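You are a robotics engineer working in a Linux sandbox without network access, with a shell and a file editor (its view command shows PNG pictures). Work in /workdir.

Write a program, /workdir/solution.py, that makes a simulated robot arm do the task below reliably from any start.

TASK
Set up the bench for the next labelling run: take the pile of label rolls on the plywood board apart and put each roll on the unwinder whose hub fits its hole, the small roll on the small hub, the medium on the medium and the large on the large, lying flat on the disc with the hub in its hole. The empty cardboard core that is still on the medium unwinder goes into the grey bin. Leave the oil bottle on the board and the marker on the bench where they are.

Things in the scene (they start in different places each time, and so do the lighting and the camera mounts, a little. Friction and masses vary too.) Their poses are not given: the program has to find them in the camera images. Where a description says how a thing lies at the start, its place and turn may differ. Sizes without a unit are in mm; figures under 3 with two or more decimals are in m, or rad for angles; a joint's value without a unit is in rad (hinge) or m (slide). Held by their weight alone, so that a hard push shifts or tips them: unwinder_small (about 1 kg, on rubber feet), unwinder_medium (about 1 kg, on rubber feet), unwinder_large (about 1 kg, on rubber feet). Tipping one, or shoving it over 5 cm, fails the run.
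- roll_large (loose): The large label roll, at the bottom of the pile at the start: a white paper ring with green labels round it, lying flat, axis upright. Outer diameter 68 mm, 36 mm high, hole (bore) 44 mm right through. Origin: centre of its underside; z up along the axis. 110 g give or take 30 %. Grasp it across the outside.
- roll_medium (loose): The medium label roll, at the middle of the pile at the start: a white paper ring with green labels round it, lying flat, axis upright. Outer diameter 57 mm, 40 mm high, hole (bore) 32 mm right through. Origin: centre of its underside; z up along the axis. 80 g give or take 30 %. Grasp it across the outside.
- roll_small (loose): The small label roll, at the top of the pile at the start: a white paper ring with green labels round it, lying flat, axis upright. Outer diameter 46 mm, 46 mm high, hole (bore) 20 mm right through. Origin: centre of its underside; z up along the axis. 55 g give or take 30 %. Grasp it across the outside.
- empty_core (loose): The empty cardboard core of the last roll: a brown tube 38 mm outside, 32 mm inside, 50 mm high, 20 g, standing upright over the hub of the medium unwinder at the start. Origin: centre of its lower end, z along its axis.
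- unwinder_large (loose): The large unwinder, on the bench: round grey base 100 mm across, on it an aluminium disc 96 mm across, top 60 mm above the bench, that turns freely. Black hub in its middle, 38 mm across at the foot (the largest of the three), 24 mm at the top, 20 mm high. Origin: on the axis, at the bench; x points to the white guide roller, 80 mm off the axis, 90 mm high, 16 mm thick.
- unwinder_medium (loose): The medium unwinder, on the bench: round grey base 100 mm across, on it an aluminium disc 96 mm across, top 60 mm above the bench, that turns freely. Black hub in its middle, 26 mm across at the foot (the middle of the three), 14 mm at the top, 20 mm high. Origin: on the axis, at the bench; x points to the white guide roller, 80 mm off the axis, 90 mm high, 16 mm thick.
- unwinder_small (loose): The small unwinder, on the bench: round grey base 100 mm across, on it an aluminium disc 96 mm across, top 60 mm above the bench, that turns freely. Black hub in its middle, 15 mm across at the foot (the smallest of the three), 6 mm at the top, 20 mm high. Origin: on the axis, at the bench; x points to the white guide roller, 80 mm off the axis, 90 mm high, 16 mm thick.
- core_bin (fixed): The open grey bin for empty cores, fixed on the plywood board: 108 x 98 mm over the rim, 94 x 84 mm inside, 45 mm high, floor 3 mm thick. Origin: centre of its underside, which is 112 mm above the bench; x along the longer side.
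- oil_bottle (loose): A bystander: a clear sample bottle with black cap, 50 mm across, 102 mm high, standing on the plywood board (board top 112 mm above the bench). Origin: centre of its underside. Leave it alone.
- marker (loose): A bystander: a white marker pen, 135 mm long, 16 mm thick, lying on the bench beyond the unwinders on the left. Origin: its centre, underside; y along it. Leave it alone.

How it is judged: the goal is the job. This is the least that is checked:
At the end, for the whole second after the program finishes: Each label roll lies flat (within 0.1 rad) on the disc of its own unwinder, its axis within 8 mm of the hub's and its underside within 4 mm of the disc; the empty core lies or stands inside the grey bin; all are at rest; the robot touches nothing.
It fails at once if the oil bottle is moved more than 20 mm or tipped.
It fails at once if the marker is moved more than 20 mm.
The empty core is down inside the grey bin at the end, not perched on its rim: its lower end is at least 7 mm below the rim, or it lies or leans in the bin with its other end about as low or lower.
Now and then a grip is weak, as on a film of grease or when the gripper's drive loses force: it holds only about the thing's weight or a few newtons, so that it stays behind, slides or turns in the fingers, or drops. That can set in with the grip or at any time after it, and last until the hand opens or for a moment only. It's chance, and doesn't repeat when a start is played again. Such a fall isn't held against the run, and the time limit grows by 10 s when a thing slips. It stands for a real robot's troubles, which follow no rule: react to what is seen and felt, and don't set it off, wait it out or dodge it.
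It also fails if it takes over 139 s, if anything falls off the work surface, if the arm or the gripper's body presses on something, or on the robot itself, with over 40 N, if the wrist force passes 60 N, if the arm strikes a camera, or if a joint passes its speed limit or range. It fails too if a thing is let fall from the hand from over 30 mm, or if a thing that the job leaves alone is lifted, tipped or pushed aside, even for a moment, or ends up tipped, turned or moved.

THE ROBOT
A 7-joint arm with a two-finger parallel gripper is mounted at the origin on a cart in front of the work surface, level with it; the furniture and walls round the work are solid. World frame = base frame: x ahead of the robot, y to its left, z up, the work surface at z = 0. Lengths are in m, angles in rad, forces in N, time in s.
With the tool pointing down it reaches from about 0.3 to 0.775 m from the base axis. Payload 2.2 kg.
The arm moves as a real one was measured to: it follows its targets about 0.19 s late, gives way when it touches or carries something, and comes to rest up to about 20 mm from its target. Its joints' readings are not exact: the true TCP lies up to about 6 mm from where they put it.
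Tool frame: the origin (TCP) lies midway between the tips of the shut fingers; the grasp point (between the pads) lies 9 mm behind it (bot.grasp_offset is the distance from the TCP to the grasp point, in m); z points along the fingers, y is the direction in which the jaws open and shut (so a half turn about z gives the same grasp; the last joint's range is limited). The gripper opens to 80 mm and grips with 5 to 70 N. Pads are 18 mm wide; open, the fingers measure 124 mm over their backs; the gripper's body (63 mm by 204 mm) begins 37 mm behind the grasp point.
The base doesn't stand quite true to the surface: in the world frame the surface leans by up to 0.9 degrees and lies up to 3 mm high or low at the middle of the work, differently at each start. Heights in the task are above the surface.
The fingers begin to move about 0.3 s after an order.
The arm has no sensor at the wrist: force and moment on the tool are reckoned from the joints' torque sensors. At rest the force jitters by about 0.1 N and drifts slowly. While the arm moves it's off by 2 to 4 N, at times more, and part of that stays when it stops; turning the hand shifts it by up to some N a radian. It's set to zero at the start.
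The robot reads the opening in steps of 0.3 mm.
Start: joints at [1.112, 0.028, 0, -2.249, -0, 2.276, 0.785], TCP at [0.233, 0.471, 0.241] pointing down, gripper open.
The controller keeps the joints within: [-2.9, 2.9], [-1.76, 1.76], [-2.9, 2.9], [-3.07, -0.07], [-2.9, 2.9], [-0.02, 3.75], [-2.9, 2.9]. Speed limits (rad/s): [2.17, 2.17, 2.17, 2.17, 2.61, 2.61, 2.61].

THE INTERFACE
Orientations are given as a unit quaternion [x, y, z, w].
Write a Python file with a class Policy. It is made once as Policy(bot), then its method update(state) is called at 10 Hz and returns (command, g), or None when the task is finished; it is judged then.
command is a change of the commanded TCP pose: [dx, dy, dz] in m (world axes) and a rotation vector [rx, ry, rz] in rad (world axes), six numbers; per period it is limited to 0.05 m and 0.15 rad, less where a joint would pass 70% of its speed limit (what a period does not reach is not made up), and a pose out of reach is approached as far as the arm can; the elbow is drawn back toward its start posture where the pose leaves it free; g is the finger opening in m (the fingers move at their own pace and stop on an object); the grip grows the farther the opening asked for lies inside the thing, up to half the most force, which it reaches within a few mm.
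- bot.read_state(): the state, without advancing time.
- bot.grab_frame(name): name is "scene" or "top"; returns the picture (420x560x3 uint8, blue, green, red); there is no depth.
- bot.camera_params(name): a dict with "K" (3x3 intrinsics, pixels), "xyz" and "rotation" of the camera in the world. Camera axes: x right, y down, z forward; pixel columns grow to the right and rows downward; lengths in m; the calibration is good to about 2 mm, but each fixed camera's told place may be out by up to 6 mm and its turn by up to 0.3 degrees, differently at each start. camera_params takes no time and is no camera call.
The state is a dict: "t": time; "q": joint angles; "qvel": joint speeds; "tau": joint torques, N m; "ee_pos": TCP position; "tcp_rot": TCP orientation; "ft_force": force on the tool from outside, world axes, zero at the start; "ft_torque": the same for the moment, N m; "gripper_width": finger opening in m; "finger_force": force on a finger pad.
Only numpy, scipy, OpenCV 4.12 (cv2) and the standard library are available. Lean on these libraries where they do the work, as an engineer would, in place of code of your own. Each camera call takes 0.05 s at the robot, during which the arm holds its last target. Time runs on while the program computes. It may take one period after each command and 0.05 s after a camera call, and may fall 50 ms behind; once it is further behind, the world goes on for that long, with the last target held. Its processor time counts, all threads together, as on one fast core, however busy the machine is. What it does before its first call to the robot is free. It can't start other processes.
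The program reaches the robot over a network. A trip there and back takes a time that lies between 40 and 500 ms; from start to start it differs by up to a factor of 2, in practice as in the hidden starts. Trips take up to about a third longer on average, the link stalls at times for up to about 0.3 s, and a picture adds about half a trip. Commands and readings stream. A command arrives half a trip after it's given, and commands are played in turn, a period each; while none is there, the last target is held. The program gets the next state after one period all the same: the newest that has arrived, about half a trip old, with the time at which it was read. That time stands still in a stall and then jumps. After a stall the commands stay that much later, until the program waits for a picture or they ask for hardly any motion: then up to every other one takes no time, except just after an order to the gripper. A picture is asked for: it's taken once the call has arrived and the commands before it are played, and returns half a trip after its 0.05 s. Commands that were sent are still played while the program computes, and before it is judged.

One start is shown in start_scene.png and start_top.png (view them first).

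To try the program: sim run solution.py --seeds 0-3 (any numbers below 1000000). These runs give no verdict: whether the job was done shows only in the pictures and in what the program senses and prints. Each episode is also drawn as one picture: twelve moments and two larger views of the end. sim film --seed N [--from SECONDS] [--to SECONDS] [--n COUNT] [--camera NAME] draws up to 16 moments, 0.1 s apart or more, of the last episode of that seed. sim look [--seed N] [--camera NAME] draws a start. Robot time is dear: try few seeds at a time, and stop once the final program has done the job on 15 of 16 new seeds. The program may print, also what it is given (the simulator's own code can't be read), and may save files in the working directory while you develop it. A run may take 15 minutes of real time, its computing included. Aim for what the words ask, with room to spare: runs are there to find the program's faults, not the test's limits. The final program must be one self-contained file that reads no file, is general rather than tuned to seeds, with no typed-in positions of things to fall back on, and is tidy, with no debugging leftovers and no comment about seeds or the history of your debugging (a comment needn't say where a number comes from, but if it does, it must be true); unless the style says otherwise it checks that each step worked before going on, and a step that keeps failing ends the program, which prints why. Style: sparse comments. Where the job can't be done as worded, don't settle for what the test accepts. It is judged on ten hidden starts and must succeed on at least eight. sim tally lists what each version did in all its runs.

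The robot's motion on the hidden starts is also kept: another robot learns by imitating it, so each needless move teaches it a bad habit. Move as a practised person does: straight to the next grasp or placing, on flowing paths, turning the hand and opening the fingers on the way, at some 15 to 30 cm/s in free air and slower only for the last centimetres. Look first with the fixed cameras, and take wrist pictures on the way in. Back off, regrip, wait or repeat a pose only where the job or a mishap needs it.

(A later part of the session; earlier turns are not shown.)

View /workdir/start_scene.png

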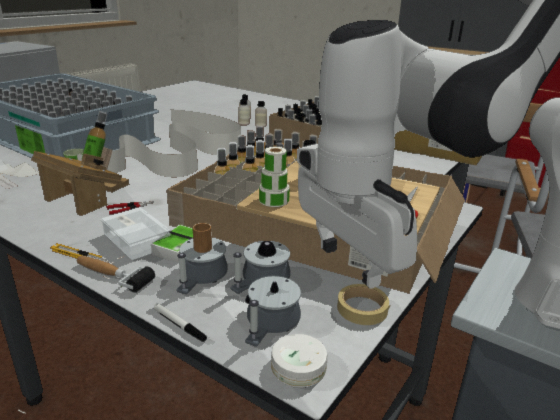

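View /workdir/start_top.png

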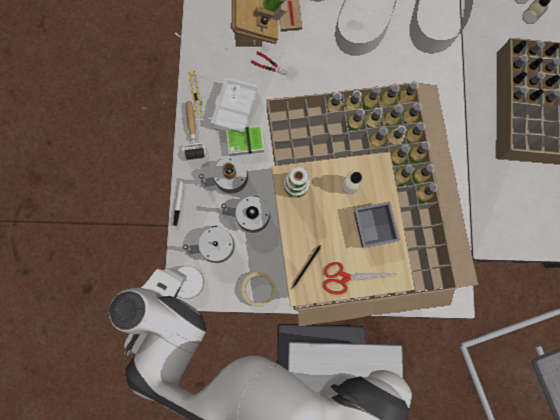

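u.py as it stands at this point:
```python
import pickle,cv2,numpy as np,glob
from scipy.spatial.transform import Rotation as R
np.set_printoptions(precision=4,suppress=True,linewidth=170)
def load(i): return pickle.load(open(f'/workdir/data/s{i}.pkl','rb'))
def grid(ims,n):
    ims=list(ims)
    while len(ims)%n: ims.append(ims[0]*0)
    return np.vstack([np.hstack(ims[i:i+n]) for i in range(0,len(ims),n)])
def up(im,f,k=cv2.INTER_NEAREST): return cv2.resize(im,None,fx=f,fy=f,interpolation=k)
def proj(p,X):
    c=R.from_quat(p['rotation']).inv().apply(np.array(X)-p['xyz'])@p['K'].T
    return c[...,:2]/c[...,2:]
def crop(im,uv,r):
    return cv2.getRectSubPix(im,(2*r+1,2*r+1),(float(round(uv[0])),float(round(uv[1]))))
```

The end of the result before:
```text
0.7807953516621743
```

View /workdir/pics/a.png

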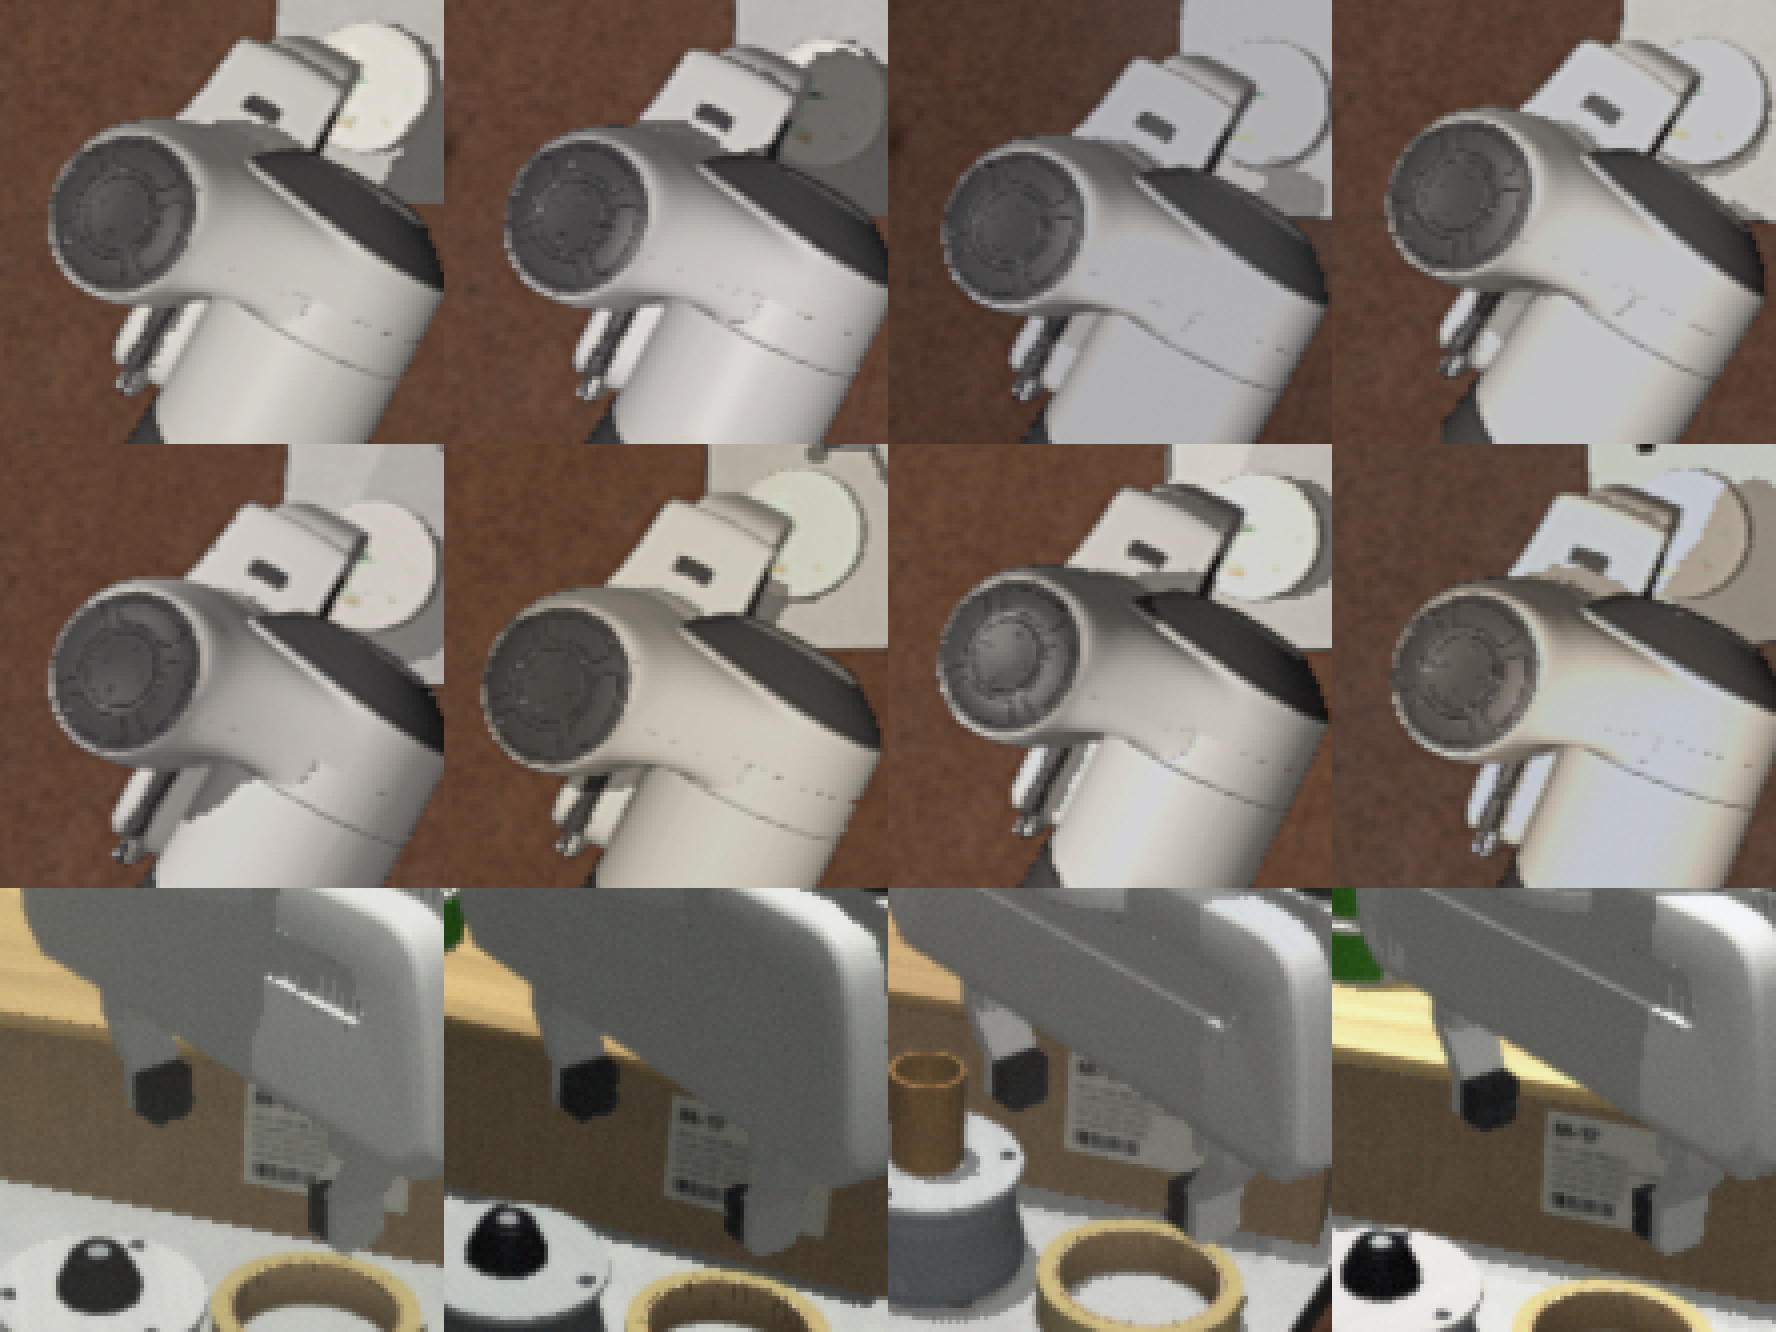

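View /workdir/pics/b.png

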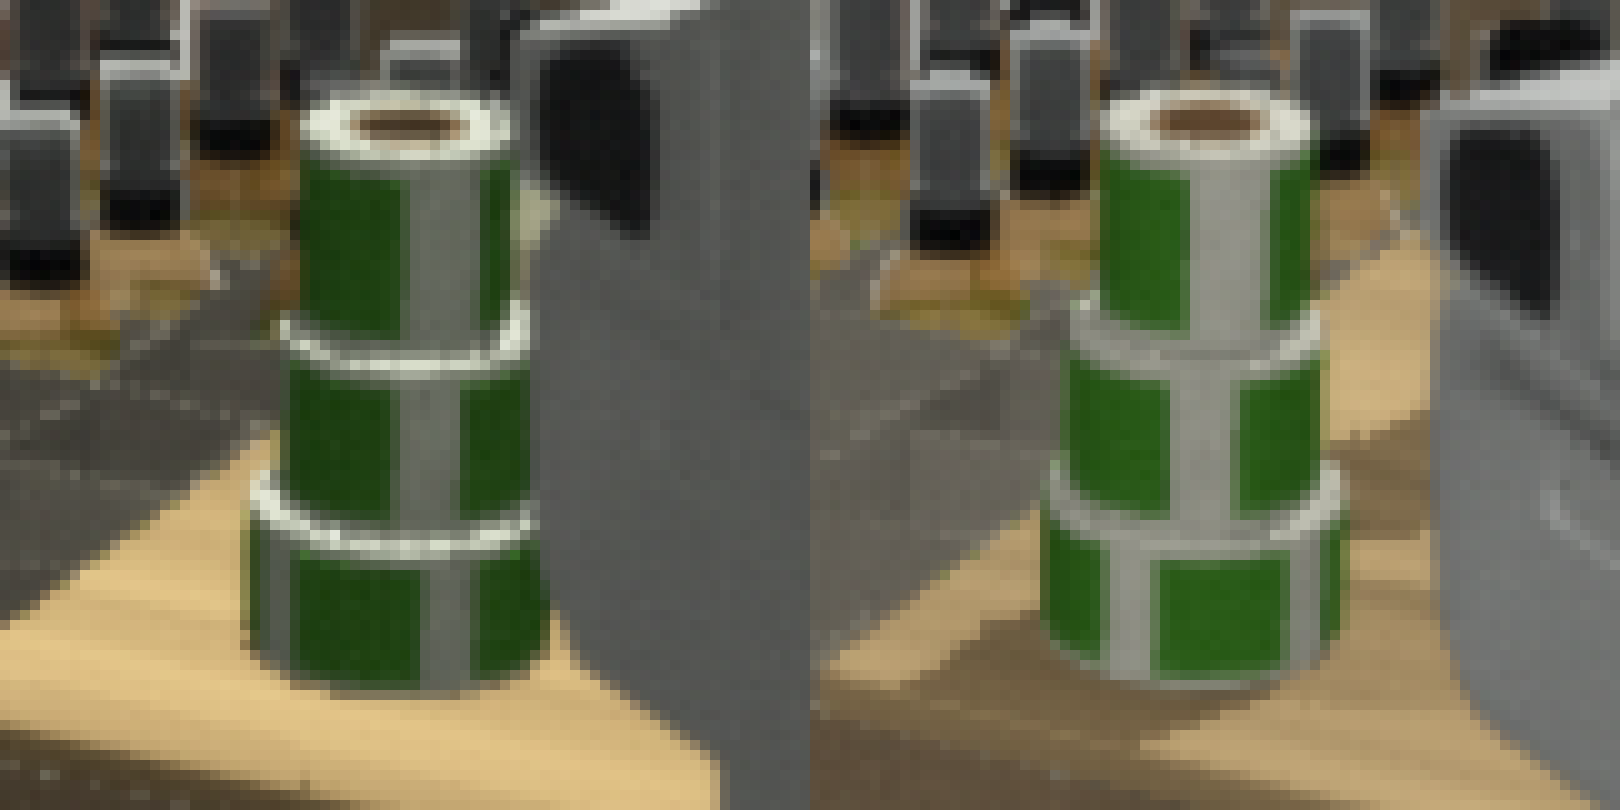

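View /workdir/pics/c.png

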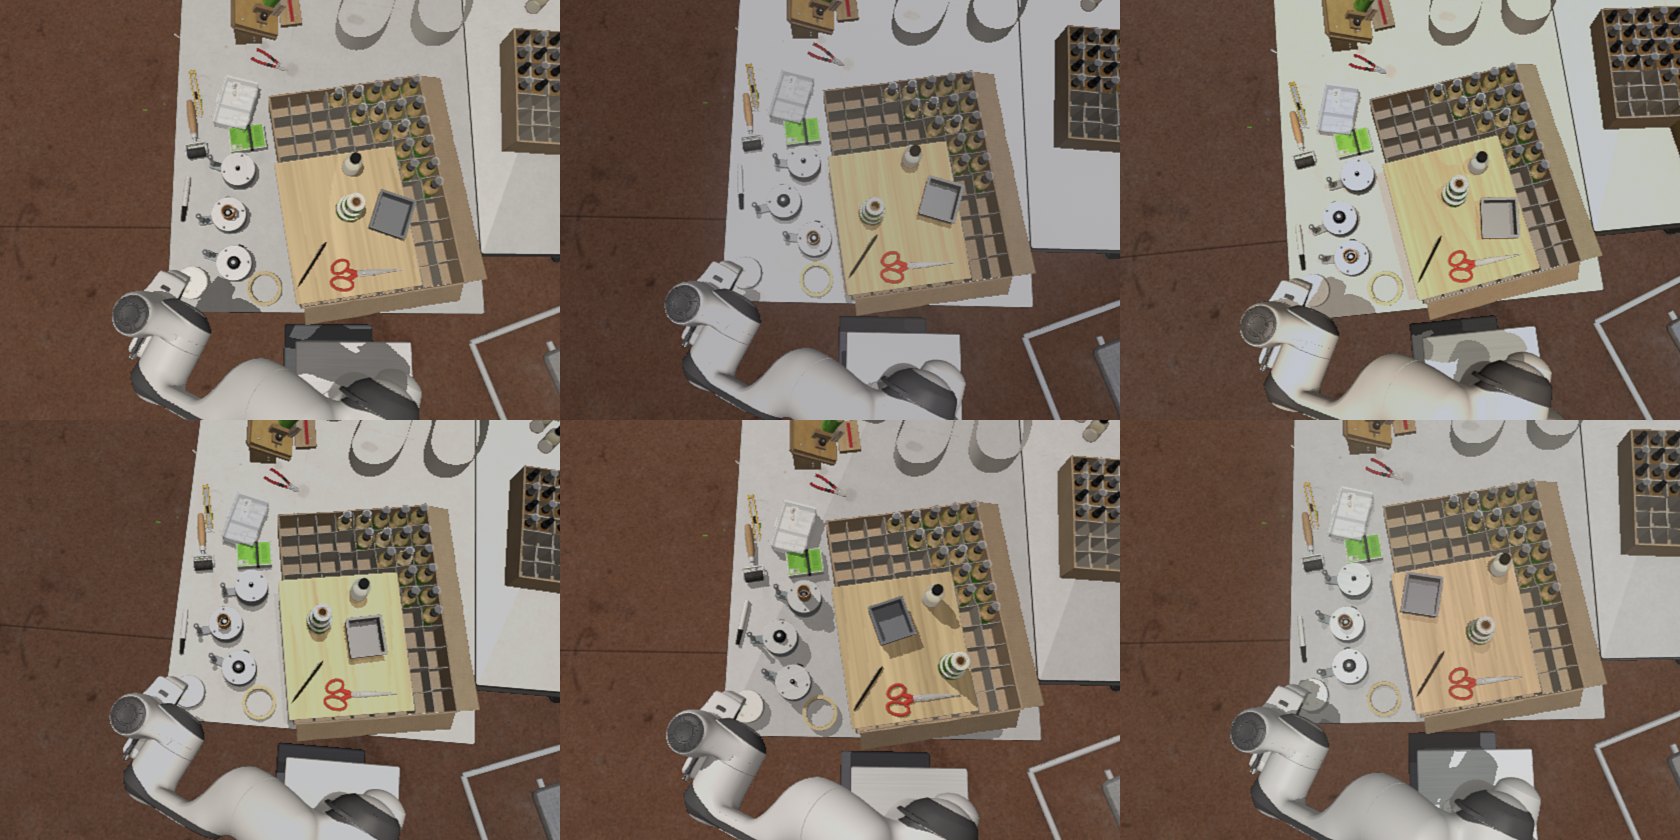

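```bash
cd /workdir; cat > cm.py <<'E'
from u import *
def ramp(x,a,b): return np.clip((x-a)/(b-a),0,1)
def maps(im):
    f=im.astype(np.float32)
    s=f[::4,::4].reshape(-1,3); lo=s.min(1)
    white=np.median(s[lo>np.percentile(lo,85)],0)
    f=f/white
    b,g,r=cv2.split(f); hi=f.max(2)+.04
    green=ramp((g-np.maximum(r,b))/hi,.08,.3)
    brown=ramp((r-g)/hi,.17,.3)*ramp((g-b)/hi,.04,.12)
    dark=ramp(hi,.55,.3)
    tint=ramp((hi-.04-f.min(2))/hi,.1,.25)
    return np.dstack([dark,green,brown,tint]),f,white
if __name__=='__main__':
  for cam,sl,fn in (('top',np.s_[130:300,150:420],'a'),('scene',np.s_[130:330,140:410],'b')):
    o=[]
    for i in (3,6,8,11,15):
        d=load(i); m,f,w=maps(d[cam]); print(w)
        o+=[np.uint8(np.clip(f[sl]*200,0,255)),np.uint8(m[sl][...,:3]*255),np.uint8(np.dstack([m[sl][...,3]]*3)*255)]
    cv2.imwrite(f'pics/{fn}.png',up(grid(o,3),2))
E
python3 cm.py
```

View /workdir/pics/a.png

View /workdir/pics/b.png

```text
[185.  188.  192.5]
[179. 176. 177.]
[192. 198. 194.]
[179. 184. 189.]
[197. 195. 194.]
[199. 206. 203.]
[215. 216. 213.]
[200. 217. 217.]
[148. 155. 156.]
[222. 227. 223.]
```

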